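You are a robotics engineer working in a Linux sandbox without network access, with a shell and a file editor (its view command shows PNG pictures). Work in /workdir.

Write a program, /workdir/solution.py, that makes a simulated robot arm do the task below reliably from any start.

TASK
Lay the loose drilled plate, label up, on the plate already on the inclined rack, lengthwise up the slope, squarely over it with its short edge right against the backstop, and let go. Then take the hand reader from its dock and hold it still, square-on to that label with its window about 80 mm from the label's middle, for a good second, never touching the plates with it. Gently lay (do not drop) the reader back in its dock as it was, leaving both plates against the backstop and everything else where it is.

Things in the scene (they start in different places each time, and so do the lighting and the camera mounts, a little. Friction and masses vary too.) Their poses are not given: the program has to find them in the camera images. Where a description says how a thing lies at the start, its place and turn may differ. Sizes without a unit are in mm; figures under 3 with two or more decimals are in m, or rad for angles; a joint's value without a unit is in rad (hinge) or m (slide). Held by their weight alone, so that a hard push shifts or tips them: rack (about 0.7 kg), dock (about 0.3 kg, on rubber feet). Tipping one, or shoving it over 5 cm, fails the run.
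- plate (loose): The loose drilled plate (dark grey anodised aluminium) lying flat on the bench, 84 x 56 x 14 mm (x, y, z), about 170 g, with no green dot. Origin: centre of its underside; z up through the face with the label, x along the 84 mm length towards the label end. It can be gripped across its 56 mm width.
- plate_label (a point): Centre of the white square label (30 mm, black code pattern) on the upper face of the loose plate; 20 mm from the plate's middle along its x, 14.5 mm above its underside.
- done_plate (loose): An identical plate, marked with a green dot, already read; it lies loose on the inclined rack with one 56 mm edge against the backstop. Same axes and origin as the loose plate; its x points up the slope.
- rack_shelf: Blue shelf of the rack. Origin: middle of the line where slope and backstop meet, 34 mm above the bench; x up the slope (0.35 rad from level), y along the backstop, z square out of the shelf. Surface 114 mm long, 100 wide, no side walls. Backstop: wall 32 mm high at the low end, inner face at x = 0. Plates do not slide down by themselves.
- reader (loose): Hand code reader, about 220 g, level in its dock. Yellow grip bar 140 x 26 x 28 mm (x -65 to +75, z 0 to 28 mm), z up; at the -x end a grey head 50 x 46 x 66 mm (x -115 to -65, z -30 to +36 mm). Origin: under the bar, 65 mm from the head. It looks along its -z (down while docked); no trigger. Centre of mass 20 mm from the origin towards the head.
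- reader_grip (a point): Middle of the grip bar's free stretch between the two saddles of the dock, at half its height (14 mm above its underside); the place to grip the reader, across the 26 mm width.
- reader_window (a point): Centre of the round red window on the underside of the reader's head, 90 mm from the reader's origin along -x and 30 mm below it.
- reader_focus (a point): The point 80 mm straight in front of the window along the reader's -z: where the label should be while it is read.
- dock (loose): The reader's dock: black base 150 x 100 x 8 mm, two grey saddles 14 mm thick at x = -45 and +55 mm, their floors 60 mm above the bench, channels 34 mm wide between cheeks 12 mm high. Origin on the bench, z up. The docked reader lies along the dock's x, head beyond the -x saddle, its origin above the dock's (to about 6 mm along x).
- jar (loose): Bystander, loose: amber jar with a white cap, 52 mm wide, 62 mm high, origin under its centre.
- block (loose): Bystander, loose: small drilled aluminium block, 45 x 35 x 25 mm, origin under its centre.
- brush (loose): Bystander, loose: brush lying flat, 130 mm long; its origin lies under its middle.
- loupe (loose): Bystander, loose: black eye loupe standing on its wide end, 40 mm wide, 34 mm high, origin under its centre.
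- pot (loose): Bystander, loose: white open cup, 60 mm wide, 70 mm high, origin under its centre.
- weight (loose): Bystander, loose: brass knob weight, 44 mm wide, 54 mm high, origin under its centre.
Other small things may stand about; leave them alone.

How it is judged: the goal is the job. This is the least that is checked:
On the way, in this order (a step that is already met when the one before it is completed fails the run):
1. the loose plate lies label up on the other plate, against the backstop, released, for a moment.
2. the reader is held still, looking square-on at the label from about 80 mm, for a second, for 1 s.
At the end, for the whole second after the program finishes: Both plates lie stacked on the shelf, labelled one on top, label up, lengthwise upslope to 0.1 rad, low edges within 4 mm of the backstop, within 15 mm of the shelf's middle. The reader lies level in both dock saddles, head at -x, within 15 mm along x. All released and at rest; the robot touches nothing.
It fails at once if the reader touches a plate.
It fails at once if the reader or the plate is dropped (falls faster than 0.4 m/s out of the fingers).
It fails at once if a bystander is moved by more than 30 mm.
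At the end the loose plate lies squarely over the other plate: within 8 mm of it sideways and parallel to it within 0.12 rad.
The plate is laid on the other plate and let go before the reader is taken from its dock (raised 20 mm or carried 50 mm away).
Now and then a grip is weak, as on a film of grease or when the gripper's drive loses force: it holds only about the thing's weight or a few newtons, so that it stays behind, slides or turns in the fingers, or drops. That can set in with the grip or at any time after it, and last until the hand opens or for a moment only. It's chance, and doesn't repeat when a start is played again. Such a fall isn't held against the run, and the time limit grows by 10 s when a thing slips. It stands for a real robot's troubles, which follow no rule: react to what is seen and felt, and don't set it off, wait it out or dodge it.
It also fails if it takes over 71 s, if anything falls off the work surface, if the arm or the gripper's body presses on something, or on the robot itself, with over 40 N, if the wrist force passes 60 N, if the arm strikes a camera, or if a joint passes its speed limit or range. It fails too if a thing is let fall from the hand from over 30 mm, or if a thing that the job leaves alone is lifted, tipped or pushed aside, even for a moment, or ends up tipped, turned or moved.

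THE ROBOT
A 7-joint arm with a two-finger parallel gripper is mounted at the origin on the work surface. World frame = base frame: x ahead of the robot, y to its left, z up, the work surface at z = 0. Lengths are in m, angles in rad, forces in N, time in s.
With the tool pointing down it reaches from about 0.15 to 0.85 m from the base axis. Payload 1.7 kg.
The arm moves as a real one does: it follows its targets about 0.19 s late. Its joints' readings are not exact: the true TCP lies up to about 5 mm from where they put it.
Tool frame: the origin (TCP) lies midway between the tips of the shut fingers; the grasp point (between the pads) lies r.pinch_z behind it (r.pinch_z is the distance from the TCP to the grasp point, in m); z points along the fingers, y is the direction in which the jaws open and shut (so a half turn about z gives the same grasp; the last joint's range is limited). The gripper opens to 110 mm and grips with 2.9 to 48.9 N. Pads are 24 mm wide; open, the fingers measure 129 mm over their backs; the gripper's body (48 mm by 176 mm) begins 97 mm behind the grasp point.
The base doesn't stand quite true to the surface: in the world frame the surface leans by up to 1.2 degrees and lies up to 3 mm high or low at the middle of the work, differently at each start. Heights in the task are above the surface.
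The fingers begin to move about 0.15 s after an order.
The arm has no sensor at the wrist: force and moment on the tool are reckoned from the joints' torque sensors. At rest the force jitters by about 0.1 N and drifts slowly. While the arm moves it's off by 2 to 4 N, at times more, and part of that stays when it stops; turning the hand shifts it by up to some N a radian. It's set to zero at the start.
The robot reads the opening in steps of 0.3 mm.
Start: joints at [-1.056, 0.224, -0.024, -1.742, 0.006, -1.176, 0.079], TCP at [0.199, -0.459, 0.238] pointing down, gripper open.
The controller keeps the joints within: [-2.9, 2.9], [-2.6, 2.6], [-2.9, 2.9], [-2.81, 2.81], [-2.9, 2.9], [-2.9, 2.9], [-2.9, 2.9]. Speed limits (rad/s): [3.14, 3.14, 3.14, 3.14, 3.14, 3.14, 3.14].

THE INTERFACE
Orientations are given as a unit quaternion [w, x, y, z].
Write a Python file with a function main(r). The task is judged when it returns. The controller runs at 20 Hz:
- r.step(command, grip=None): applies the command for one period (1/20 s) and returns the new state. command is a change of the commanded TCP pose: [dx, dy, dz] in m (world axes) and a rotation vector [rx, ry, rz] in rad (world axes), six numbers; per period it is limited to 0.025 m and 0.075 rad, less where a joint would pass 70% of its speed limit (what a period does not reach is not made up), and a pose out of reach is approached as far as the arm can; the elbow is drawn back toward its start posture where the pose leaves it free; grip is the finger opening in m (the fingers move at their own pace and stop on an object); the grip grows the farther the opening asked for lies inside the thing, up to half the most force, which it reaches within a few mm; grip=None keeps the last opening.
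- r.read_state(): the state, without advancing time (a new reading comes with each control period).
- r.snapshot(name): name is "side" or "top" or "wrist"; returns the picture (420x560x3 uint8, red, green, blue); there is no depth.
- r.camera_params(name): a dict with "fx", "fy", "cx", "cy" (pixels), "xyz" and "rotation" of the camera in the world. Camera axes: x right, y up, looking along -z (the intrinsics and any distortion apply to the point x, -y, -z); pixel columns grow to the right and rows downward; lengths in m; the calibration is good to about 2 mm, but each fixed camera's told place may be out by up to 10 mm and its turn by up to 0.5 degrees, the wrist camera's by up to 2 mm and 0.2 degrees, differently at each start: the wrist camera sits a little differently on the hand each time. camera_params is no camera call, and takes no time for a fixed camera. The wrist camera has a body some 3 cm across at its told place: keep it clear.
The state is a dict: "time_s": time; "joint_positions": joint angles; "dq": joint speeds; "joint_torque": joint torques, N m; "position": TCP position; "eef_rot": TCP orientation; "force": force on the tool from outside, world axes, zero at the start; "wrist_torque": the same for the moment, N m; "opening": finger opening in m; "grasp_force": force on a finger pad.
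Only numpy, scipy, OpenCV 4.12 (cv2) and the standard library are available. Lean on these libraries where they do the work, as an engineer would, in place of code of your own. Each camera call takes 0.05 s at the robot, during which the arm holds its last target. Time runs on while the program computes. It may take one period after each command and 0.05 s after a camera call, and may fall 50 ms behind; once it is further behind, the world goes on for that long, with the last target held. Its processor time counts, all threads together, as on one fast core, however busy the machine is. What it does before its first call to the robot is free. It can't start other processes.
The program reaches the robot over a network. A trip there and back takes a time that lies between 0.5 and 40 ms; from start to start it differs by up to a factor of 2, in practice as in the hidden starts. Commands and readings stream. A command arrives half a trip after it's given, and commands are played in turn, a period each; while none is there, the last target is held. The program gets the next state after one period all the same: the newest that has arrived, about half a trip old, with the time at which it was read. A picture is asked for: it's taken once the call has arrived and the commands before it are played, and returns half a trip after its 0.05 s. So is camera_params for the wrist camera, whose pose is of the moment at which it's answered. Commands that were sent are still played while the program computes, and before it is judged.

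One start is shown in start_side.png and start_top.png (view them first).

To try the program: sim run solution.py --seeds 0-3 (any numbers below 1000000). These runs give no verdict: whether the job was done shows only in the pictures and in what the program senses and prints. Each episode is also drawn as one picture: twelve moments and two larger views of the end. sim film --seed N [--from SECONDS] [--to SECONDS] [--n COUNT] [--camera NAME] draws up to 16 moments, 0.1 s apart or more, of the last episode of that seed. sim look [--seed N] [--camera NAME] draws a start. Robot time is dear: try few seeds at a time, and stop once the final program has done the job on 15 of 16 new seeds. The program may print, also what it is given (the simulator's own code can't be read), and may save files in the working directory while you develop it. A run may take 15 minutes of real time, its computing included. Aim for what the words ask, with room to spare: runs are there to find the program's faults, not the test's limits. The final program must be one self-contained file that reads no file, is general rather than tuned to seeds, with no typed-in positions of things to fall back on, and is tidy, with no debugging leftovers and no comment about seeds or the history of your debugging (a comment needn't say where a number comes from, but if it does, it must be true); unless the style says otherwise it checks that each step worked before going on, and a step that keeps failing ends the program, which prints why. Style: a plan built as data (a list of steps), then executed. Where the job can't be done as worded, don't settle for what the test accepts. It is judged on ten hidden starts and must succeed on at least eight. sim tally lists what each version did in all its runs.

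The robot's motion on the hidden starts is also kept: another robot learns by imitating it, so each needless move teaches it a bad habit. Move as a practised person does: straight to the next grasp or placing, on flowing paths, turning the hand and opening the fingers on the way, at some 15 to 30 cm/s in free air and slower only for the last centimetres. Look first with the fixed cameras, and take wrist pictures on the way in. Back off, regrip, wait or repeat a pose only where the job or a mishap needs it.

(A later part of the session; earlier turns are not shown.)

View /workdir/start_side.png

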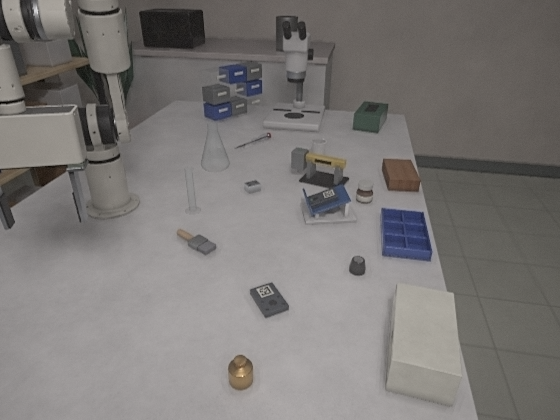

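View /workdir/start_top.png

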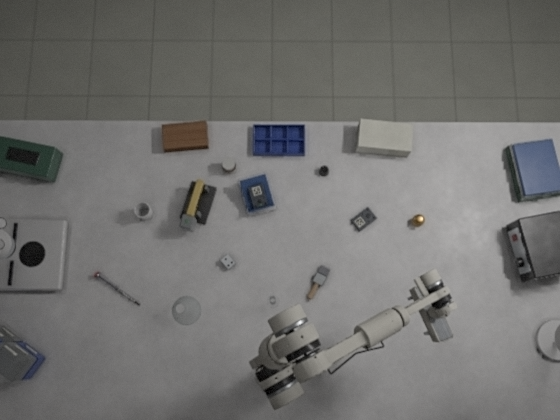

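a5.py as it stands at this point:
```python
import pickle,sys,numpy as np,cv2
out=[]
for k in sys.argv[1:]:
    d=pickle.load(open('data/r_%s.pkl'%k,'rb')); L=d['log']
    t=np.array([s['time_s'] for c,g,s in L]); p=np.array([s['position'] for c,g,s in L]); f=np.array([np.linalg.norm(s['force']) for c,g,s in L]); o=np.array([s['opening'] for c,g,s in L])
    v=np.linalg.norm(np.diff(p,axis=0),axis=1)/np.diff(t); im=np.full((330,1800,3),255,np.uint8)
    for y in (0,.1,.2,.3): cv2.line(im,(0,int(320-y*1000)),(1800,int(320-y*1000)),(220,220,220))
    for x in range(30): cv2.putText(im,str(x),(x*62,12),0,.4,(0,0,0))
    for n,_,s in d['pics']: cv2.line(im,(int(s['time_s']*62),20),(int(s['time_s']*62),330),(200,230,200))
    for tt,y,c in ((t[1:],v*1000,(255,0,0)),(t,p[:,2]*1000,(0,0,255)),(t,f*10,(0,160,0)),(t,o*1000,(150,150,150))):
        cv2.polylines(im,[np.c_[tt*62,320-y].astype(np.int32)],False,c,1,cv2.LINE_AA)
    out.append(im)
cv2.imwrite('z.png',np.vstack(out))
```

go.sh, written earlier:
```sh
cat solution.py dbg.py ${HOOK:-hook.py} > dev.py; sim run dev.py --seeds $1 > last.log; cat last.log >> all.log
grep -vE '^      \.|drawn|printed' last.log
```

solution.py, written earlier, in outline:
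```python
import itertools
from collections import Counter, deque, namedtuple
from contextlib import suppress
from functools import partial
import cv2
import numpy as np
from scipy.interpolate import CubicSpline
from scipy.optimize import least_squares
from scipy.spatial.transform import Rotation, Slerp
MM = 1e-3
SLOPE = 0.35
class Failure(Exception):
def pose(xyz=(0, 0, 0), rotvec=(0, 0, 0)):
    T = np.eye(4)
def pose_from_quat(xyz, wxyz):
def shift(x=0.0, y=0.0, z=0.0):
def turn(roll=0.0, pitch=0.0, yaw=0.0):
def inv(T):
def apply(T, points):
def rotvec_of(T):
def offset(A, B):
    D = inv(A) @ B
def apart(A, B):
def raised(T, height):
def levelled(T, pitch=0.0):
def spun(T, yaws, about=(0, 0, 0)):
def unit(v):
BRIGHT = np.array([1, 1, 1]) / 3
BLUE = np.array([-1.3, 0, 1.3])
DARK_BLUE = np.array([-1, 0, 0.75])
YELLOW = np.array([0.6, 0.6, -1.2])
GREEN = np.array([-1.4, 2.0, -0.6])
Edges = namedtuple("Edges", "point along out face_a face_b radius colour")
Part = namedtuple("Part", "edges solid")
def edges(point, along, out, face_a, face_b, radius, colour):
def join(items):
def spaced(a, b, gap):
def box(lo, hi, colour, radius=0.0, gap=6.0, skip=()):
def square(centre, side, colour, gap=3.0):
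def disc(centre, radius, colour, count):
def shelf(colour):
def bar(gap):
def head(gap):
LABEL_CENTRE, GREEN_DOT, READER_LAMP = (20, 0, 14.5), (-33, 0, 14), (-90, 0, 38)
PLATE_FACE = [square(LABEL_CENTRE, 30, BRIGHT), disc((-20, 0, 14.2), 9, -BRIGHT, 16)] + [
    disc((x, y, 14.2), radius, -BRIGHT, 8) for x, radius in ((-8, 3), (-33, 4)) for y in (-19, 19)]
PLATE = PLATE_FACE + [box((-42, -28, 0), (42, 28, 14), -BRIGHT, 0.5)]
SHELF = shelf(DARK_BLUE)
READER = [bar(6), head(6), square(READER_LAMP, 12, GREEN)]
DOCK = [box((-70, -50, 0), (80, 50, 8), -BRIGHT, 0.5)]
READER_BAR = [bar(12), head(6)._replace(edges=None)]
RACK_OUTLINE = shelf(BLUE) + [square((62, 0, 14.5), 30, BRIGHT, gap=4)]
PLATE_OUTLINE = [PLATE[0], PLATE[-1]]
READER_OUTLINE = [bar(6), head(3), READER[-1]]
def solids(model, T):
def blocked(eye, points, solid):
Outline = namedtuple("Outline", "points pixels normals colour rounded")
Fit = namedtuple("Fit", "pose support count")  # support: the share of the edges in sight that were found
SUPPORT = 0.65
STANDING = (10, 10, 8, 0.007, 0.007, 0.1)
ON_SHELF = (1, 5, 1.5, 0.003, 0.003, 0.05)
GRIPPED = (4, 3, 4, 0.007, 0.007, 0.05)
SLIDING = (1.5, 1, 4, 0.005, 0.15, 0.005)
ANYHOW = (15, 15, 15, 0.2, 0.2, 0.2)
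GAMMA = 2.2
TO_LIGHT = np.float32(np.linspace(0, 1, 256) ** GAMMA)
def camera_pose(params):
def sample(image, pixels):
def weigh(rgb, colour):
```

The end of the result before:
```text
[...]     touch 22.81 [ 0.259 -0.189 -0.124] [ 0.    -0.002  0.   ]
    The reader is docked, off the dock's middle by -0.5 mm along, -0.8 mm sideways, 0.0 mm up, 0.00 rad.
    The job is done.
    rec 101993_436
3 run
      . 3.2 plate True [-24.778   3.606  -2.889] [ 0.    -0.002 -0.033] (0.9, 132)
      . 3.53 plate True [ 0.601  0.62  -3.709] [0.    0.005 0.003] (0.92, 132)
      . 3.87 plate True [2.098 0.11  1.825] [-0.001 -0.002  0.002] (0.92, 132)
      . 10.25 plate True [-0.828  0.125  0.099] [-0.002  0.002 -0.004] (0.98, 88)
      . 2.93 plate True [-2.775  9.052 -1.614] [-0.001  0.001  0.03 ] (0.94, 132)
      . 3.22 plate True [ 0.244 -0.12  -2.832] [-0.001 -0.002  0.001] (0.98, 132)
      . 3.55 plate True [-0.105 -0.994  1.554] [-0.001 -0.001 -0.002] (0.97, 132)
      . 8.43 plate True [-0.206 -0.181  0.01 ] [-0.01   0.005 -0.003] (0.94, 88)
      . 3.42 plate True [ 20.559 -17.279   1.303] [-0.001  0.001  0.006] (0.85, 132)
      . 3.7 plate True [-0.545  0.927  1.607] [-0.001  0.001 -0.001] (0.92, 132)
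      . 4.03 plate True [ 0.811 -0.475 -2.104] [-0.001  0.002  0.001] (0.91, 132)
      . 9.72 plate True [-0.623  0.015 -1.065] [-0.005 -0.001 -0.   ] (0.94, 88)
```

```bash
cd /workdir && python3 a5.py 100982_388 125299_382 101993_436; HOOK=hook_p.py bash go.sh 111,112,113
```

View /workdir/z.png

```text
seed 111: ran (28.09 s, 0.49 s of it while the program computed)
  peaks (forces smoothed over 0.04 s; joint_speed as a share of its limit): {'wrist_N': 16.38, 'joint_speed': 0.55}
    gripped 3.9 [-0.444  0.    -5.095] [0.    0.003 0.001]
    INJECT 6.3583 [ 0.46038145 -0.28262707  0.15937796]
    At 7.0 s I could not lay the plate on the rack: it slipped out of the fingers.
    FOUND 7.64 plate [ 0.366 -0.336  0.006  0.072  0.001  0.001]
    gripped 10.09 [-0.266  0.    -5.258] [ 0.002  0.002 -0.001]
    touch 12.58 [ 0.752 -0.724 -1.049] [-0.001 -0.002  0.001]
    The plate is stacked, to within 0.1 mm along, 0.6 mm sideways, 0.6 mm up, 0.01 rad.
    gripped 17.32 [19.724  0.     8.849] [0.001 0.001 0.002]
    The reader was held on the label, to within 0.5 mm along, 1.0 mm sideways, 0.4 mm up, 0.00 rad.
    touch 25.12 [ 0.206 -0.343 -0.104] [-0.    -0.002  0.   ]
    The reader is docked, off the dock's middle by 1.4 mm along, -0.5 mm sideways, 0.0 mm up, 0.00 rad.
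    The job is done.
    rec 147927_461
seed 112: ran (49.19 s, 1.43 s of it while the program computed)
  peaks (forces smoothed over 0.04 s; joint_speed as a share of its limit): {'wrist_N': 11.84, 'joint_speed': 0.48}
    gripped 4.22 [ 1.299  0.    -1.791] [-0.002  0.001 -0.005]
    INJECT 5.3083 [0.50136169 0.04173797 0.14442765]
    At 5.8 s I could not lay the plate on the rack: it slipped out of the fingers.
    FOUND 8.01 plate [ 0.52   0.132 -0.003  0.24  -0.001  0.   ]
    gripped 10.46 [-0.473  0.    -4.136] [ 0.    -0.001 -0.002]
    touch 13.38 [1.208 0.155 1.29 ] [ 0.001 -0.003 -0.   ]
    The plate is stacked, to within -0.2 mm along, -0.9 mm sideways, -0.2 mm up, 0.02 rad.
    gripped 18.44 [17.812  0.     8.994] [0.001 0.001 0.007]
    The reader was held on the label, to within 1.3 mm along, -1.3 mm sideways, 0.5 mm up, 0.00 rad.
    touch 27.36 [ 0.122 -0.286 -3.326] [ 0.    -0.001 -0.   ]
    At 28.7 s I could not check the dock: the reader is off its place by -1.1 mm along, -1.8 mm sideways, -20.6 mm up, 0.01 rad.
    FOUND 29.12 reader [ 0.479 -0.221  0.056 -0.145 -0.003 -0.001]
    gripped 30.73 [18.206  0.     9.836] [0.    0.001 0.004]
    touch 33.45 [ 0.154 -0.186 -3.226] [ 0.    -0.001 -0.   ]
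    At 34.9 s I could not check the dock: the reader is off its place by -1.4 mm along, -0.2 mm sideways, -21.9 mm up, 0.00 rad.
    FOUND 35.27 reader [ 0.479 -0.219  0.057 -0.151 -0.007 -0.003]
    gripped 36.88 [18.431  0.     9.909] [0.001 0.003 0.005]
    touch 39.59 [ 0.146 -0.304 -3.213] [-0.    -0.001 -0.   ]
    At 41.0 s I could not check the dock: the reader is off its place by -1.3 mm along, -0.6 mm sideways, -21.4 mm up, 0.01 rad.
    FOUND 41.41 reader [ 0.479 -0.219  0.057 -0.145 -0.008 -0.002]
    gripped 43.02 [18.084  0.     9.921] [0.001 0.003 0.005]
    touch 45.73 [ 0.144 -0.309 -3.212] [-0.    -0.001 -0.   ]
    At 47.1 s I could not check the dock: the reader is off its place by -1.2 mm along, -0.5 mm sideways, -21.2 mm up, 0.01 rad.
    FOUND 47.53 reader [ 0.479 -0.219  0.057 -0.147 -0.008 -0.003]
    Giving up: I could not check the dock in 4 tries.
    rec 78860_838
seed 113: ran (26.74 s, 0.57 s of it while the program computed)
  peaks (forces smoothed over 0.04 s; joint_speed as a share of its limit): {'wrist_N': 33.7, 'joint_speed': 0.37}
    gripped 5.32 [ 0.263  0.    -4.638] [ 0.003  0.005 -0.007]
    INJECT 7.35 [0.54702897 0.0728888  0.15042068]
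    At 8.0 s I could not lay the plate on the rack: it slipped out of the fingers.
    FOUND 8.7 plate [ 0.552  0.029  0.066  0.201 -0.006  0.002]
    gripped 11.13 [-0.119  0.    -3.648] [ 0.004 -0.006 -0.004]
    touch 13.04 [ 0.877 -0.44  -0.919] [-0.    -0.002 -0.   ]
    The plate is stacked, to within 0.1 mm along, -0.1 mm sideways, 0.4 mm up, 0.00 rad.
    gripped 17.15 [18.333  0.     9.898] [0.001 0.004 0.001]
    The reader was held on the label, to within 0.2 mm along, -1.1 mm sideways, 0.8 mm up, 0.00 rad.
    touch 23.86 [ 0.415 -0.37   0.075] [-0.    -0.002  0.   ]
    The reader is docked, off the dock's middle by 5.0 mm along, -1.9 mm sideways, 0.0 mm up, 0.00 rad.
    The job is done.
    rec 125894_440
3 run
```

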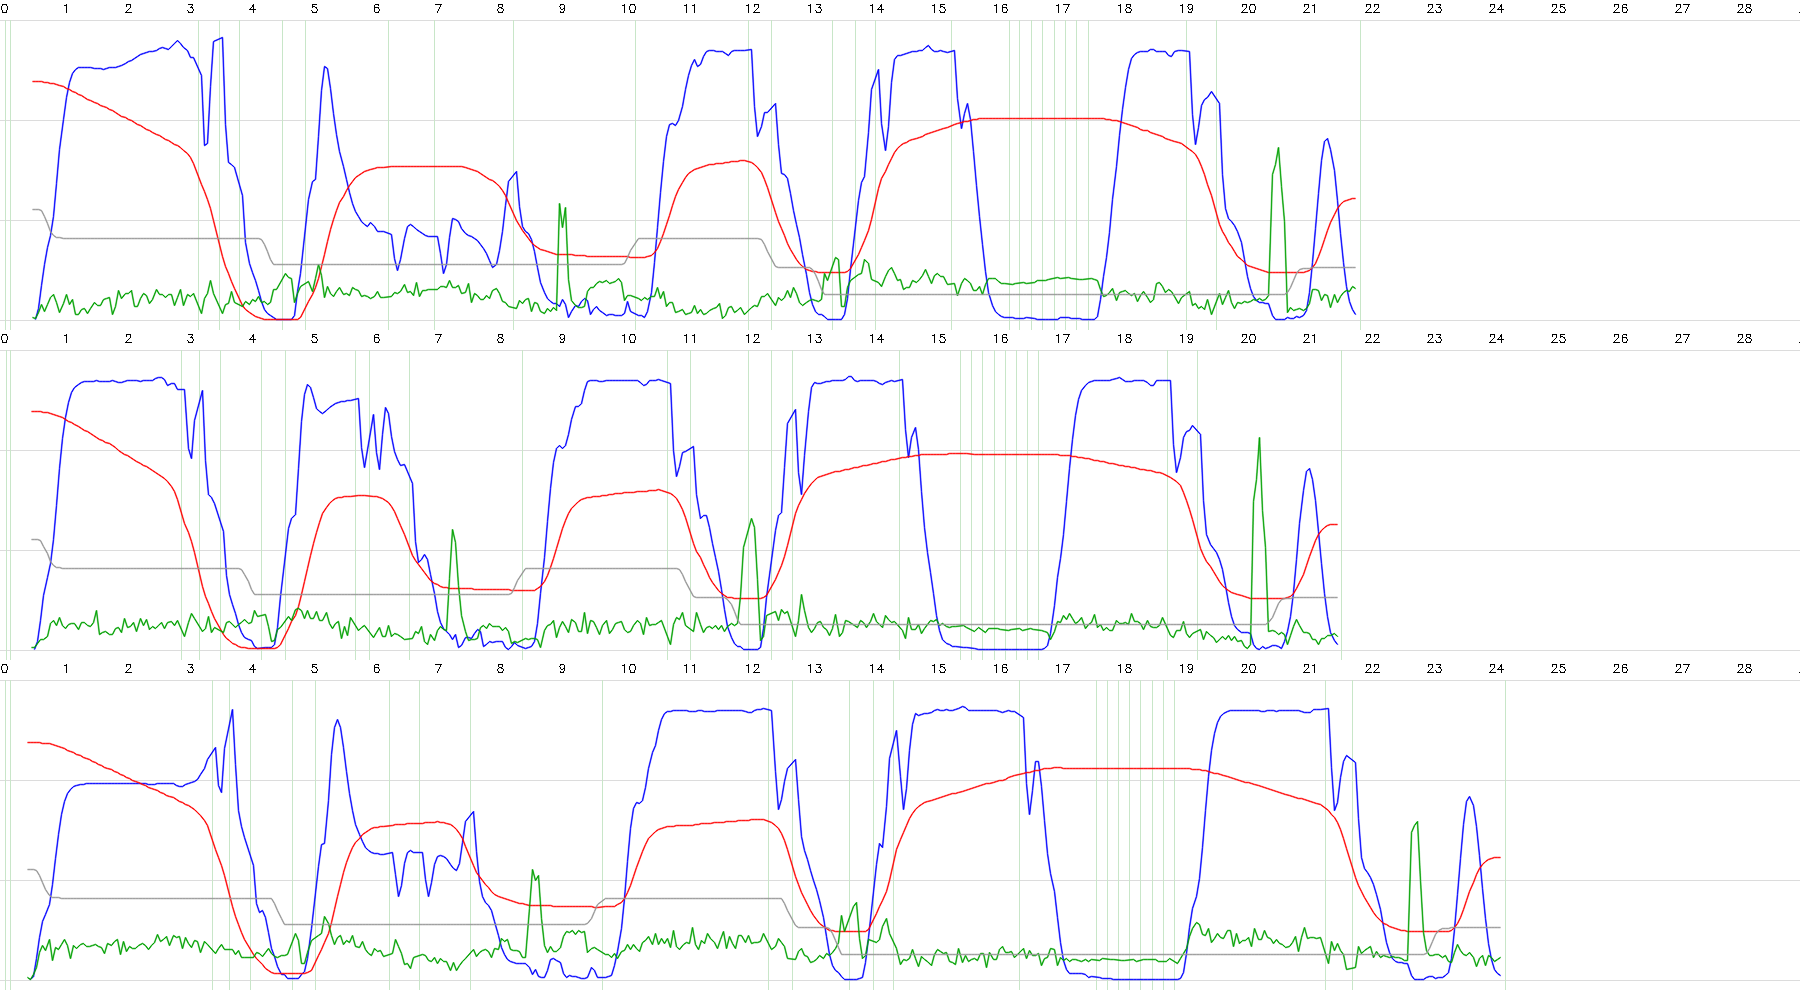

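```bash
cd /workdir && grep -n "seed 112" -A95 last.log | cut -c1-150 | grep -vE "held|done_y"; cat a2.py; python3 - <<'E'
import pickle
d=pickle.load(open('/workdir/data/r_78860_838.pkl','rb'))
print([(i,p[0],round(p[2]['time_s'],1)) for i,p in enumerate(d['pics'])])
E
```

```text
66:seed 112: ran (49.19 s, 1.43 s of it while the program computed)
67-  peaks (forces smoothed over 0.04 s; joint_speed as a share of its limit): {'wrist_N': 11.84, 'joint_speed': 0.48}
68-  printed:
69-      . 2.89 plate False [-0. -0.  0.] [ 0.  0. -0.] (0.61, 132)
70-      . 3.17 plate True [ -8.801 -10.06   -6.772] [ 0.003 -0.005  0.048] (0.85, 132)
71-      . 3.55 plate True [-1.445 -0.437 -0.459] [-0.002 -0.004  0.002] (0.89, 132)
72-    gripped 4.22 [ 1.299  0.    -1.791] [-0.002  0.001 -0.005]
74-      . 4.61 shelf False [-0.  0. -0.] [-0.  0.  0.] (0.97, 88)
76-    INJECT 5.3083 [0.50136169 0.04173797 0.14442765]
77-    At 5.8 s I could not lay the plate on the rack: it slipped out of the fingers.
78-      . 8.01 plate True [-1.005 -0.545 -2.008] [-0.014  0.03  -0.004] (0.97, 88)
79-    FOUND 8.01 plate [ 0.52   0.132 -0.003  0.24  -0.001  0.   ]
80-      . 9.17 plate True [-1.369 -1.069 -4.16 ] [ 0.    -0.001  0.005] (1.0, 88)
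81-      . 9.45 plate True [-0.174  0.726 -3.072] [-0.     0.002  0.001] (0.97, 88)
82-      . 9.82 plate True [-0.39   0.259  3.644] [ 0.    -0.002 -0.001] (0.95, 88)
83-    gripped 10.46 [-0.473  0.    -4.136] [ 0.    -0.001 -0.002]
85-      . 10.83 shelf False [-0.  0. -0.] [-0.  0.  0.] (0.91, 88)
88-      . 11.62 shelf True [-4.37   5.32  -3.305] [-0.005 -0.003 -0.015] (0.84, 75)
91-      . 11.94 shelf True [-0.654 -2.08  -1.018] [-0.004  0.001  0.006] (0.99, 77)
94-      . 12.57 shelf True [ 0.067 -2.304 -1.913] [0.006 0.001 0.   ] (1.0, 46)
96-    touch 13.38 [1.208 0.155 1.29 ] [ 0.001 -0.003 -0.   ]
97-      . 14.5 plate True [-0.061 -0.14   0.353] [-0.005 -0.001  0.005] (0.95, 88)
98-      . 14.5 shelf True [-0.568  0.234  1.749] [-0.003 -0.01  -0.01 ] (0.79, 68)
100-    The plate is stacked, to within -0.2 mm along, -0.9 mm sideways, -0.2 mm up, 0.02 rad.
101-      . 17.13 reader True [ 1.167 -7.553 -3.893] [-0.005 -0.004  0.027] (0.79, 66)
102-      . 17.13 dock True [ 1.199 10.839 20.605] [ 0.004 -0.    -0.014] (0.71, 70)
103-      . 17.51 reader True [-0.471  6.184 -1.666] [ 0.001 -0.009 -0.006] (0.85, 107)
104-      . 17.51 dock True [-0.317  0.14  -3.273] [ 0.002 -0.001  0.001] (0.68, 63)
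105-    gripped 18.44 [17.812  0.     8.994] [0.001 0.001 0.007]
120-    touch 27.36 [ 0.122 -0.286 -3.326] [ 0.    -0.001 -0.   ]
121-      . 28.74 reader True [  0.222  -0.017 -13.079] [-0.002 -0.004  0.004] (0.93, 107)
122-      . 28.74 dock True [-0.29   1.44   4.156] [-0.     0.003 -0.   ] (0.77, 65)
123-    At 28.7 s I could not check the dock: the reader is off its place by -1.1 mm along, -1.8 mm sideways, -20.6 mm up, 0.01 rad.
124-      . 29.12 reader True [-0.083  0.129 -0.31 ] [ 0.006  0.005 -0.001] (0.93, 107)
125-      . 29.12 dock True [0.212 0.01  0.165] [-0.    -0.001  0.001] (0.8, 65)
126-    FOUND 29.12 reader [ 0.479 -0.221  0.056 -0.145 -0.003 -0.001]
127-      . 29.8 reader True [-0.09   0.019 -2.633] [-0.    -0.005  0.   ] (0.93, 107)
128-      . 29.8 dock True [-0.139  0.131 -3.868] [-0.    -0.001 -0.   ] (0.77, 62)
129-    gripped 30.73 [18.206  0.     9.836] [0.    0.001 0.004]
132-    touch 33.45 [ 0.154 -0.186 -3.226] [ 0.    -0.001 -0.   ]
133-      . 34.88 reader True [  0.104   0.211 -14.56 ] [-0.004  0.002 -0.003] (0.93, 107)
134-      . 34.88 dock True [-0.043  0.205  4.089] [-0.     0.002 -0.002] (0.74, 65)
135-    At 34.9 s I could not check the dock: the reader is off its place by -1.4 mm along, -0.2 mm sideways, -21.9 mm up, 0.00 rad.
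136-      . 35.27 reader True [-0.19   0.469 -0.677] [ 0.019  0.008 -0.001] (0.93, 107)
137-      . 35.27 dock True [0.086 0.033 0.294] [-0. -0.  0.] (0.74, 65)
138-    FOUND 35.27 reader [ 0.479 -0.219  0.057 -0.151 -0.007 -0.003]
139-      . 35.94 reader True [ 0.017  0.028 -2.679] [-0.    -0.008 -0.001] (0.92, 107)
140-      . 35.94 dock True [-0.06  -0.235 -5.286] [ 0.    -0.003  0.001] (0.79, 61)
141-    gripped 36.88 [18.431  0.     9.909] [0.001 0.003 0.005]
144-    touch 39.59 [ 0.146 -0.304 -3.213] [-0.    -0.001 -0.   ]
145-      . 41.02 reader True [  0.251   0.015 -12.918] [-0.002 -0.001  0.004] (0.93, 107)
146-      . 41.02 dock True [-0.094  0.303  5.298] [-0.001  0.002  0.   ] (0.72, 65)
147-    At 41.0 s I could not check the dock: the reader is off its place by -1.3 mm along, -0.6 mm sideways, -21.4 mm up, 0.01 rad.
148-      . 41.41 reader True [-0.196  0.27  -0.697] [ 0.012  0.009 -0.001] (0.93, 107)
149-      . 41.41 dock True [ 0.115 -0.047 -0.437] [ 0.     0.001 -0.001] (0.74, 65)
150-    FOUND 41.41 reader [ 0.479 -0.219  0.057 -0.145 -0.008 -0.002]
151-      . 42.08 reader True [-0.075 -0.021 -3.1  ] [-0.001 -0.005 -0.   ] (0.93, 107)
152-      . 42.08 dock True [-0.01  -0.165 -4.771] [ 0.     0.    -0.001] (0.84, 61)
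153-    gripped 43.02 [18.084  0.     9.921] [0.001 0.003 0.005]
156-    touch 45.73 [ 0.144 -0.309 -3.212] [-0.    -0.001 -0.   ]
157-      . 47.15 reader True [  0.402   0.023 -13.111] [-0.002 -0.005  0.004] (0.93, 107)
158-      . 47.15 dock True [0.074 0.208 4.885] [-0. -0.  0.] (0.72, 65)
159-    At 47.1 s I could not check the dock: the reader is off its place by -1.2 mm along, -0.5 mm sideways, -21.2 mm up, 0.01 rad.
160-      . 47.53 reader True [-0.211  0.419 -0.756] [ 0.017  0.009 -0.001] (0.93, 107)
161-      . 47.53 dock True [ 0.032 -0.033 -0.033] [-0.    -0.     0.001] (0.75, 65)
--
229:seed 112 drawn, picture: /workdir/pics/film_114_112.png
230-seed 113 drawn, picture: /workdir/pics/film_114_113.png
231-3 run
import pickle,sys,numpy as np,cv2
d=pickle.load(open('data/r_%s.pkl'%sys.argv[1],'rb'))
P=[p for p in d['pics']]
if len(sys.argv)>2: P=[P[int(i)] for i in sys.argv[2].split(',')]
t=[]
for n,im,s in P:
    im=np.clip(im*1.25,0,255).astype(np.uint8); cv2.putText(im,'%.2f'%s['time_s'],(5,20),0,.7,(255,255,0),2); t.append(im)
w=int(sys.argv[3]) if len(sys.argv)>3 else 4
while len(t)%w: t.append(t[0]*0)
cv2.imwrite('z.png',np.vstack([np.hstack(t[i:i+w]) for i in range(0,len(t),w)])[...,::-1]); print([round(p[2]['time_s'],2) for p in d['pics']])
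[(0, 'top', 0.1), (1, 'side', 0.2), (2, 'wrist', 2.9), (3, 'wrist', 3.2), (4, 'wrist', 3.5), (5, 'wrist', 4.2), (6, 'wrist', 4.6), (7, 'wrist', 6.6), (8, 'wrist', 8.0), (9, 'wrist', 9.2), (10, 'wrist', 9.4), (11, 'wrist', 9.8), (12, 'wrist', 10.5), (13, 'wrist', 10.8), (14, 'wrist', 11.6), (15, 'wrist', 11.9), (16, 'wrist', 12.6), (17, 'wrist', 14.5), (18, 'wrist', 17.1), (19, 'wrist', 17.5), (20, 'wrist', 18.4), (21, 'wrist', 18.8), (22, 'wrist', 19.1), (23, 'wrist', 21.1), (24, 'wrist', 22.1), (25, 'wrist', 22.3), (26, 'wrist', 22.5), (27, 'wrist', 22.7), (28, 'wrist', 22.8), (29, 'wrist', 23.0), (30, 'wrist', 23.2), (31, 'wrist', 23.4), (32, 'wrist', 25.7), (33, 'wrist', 26.1), (34, 'wrist', 28.7), (35, 'wrist', 29.1), (36, 'wrist', 29.8), (37, 'wrist', 30.7), (38, 'wrist', 31.5), (39, 'wrist', 32.2), (40, 'wrist', 34.9), (41, 'wrist', 35.3), (42, 'wrist', 35.9), (43, 'wrist', 36.9), (44, 'wrist', 37.6), (45, 'wrist', 38.3), (46, 'wrist', 41.0), (47, 'wrist', 41.4), (48, 'wrist', 42.1), (49, 'wrist', 43.0), (50, 'wrist', 43.7), (51, 'wrist', 44.5), (52, 'wrist', 47.1), (53, 'wrist', 47.5)]
```

```bash
cd /workdir && cat > a7.py <<'E'
import pickle,sys,numpy as np,cv2
from solution import *
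np.set_printoptions(precision=3,suppress=True,linewidth=200)
d=pickle.load(open('data/r_78860_838.pkl','rb'))
t=[]
for i in (2,18,19,34):
    p=Picture(d['pics'][i][1],*d['cams'][i]); im=cv2.resize(np.clip(d['pics'][i][1]*1.3,0,255).astype(np.uint8),None,fx=1.6,fy=1.6)
    if i>2:
        R=pose((0.479,-0.221,0.056),(0,0,-0.145)); R=p.fit(READER,p.search(READER,[R],12)[1],STANDING).pose
        o=p.outline(DOCK,R@inv(DOCKED),solids(READER,R))
        for x in o.pixels: cv2.circle(im,tuple(np.int32((x+.5)*1.6)),2,(255,0,0),-1)
    t.append(im)
cv2.imwrite('z.png',np.vstack([np.hstack(t[:2]),np.hstack(t[2:])])[...,::-1])
E
python3 a7.py
```

View /workdir/z.png

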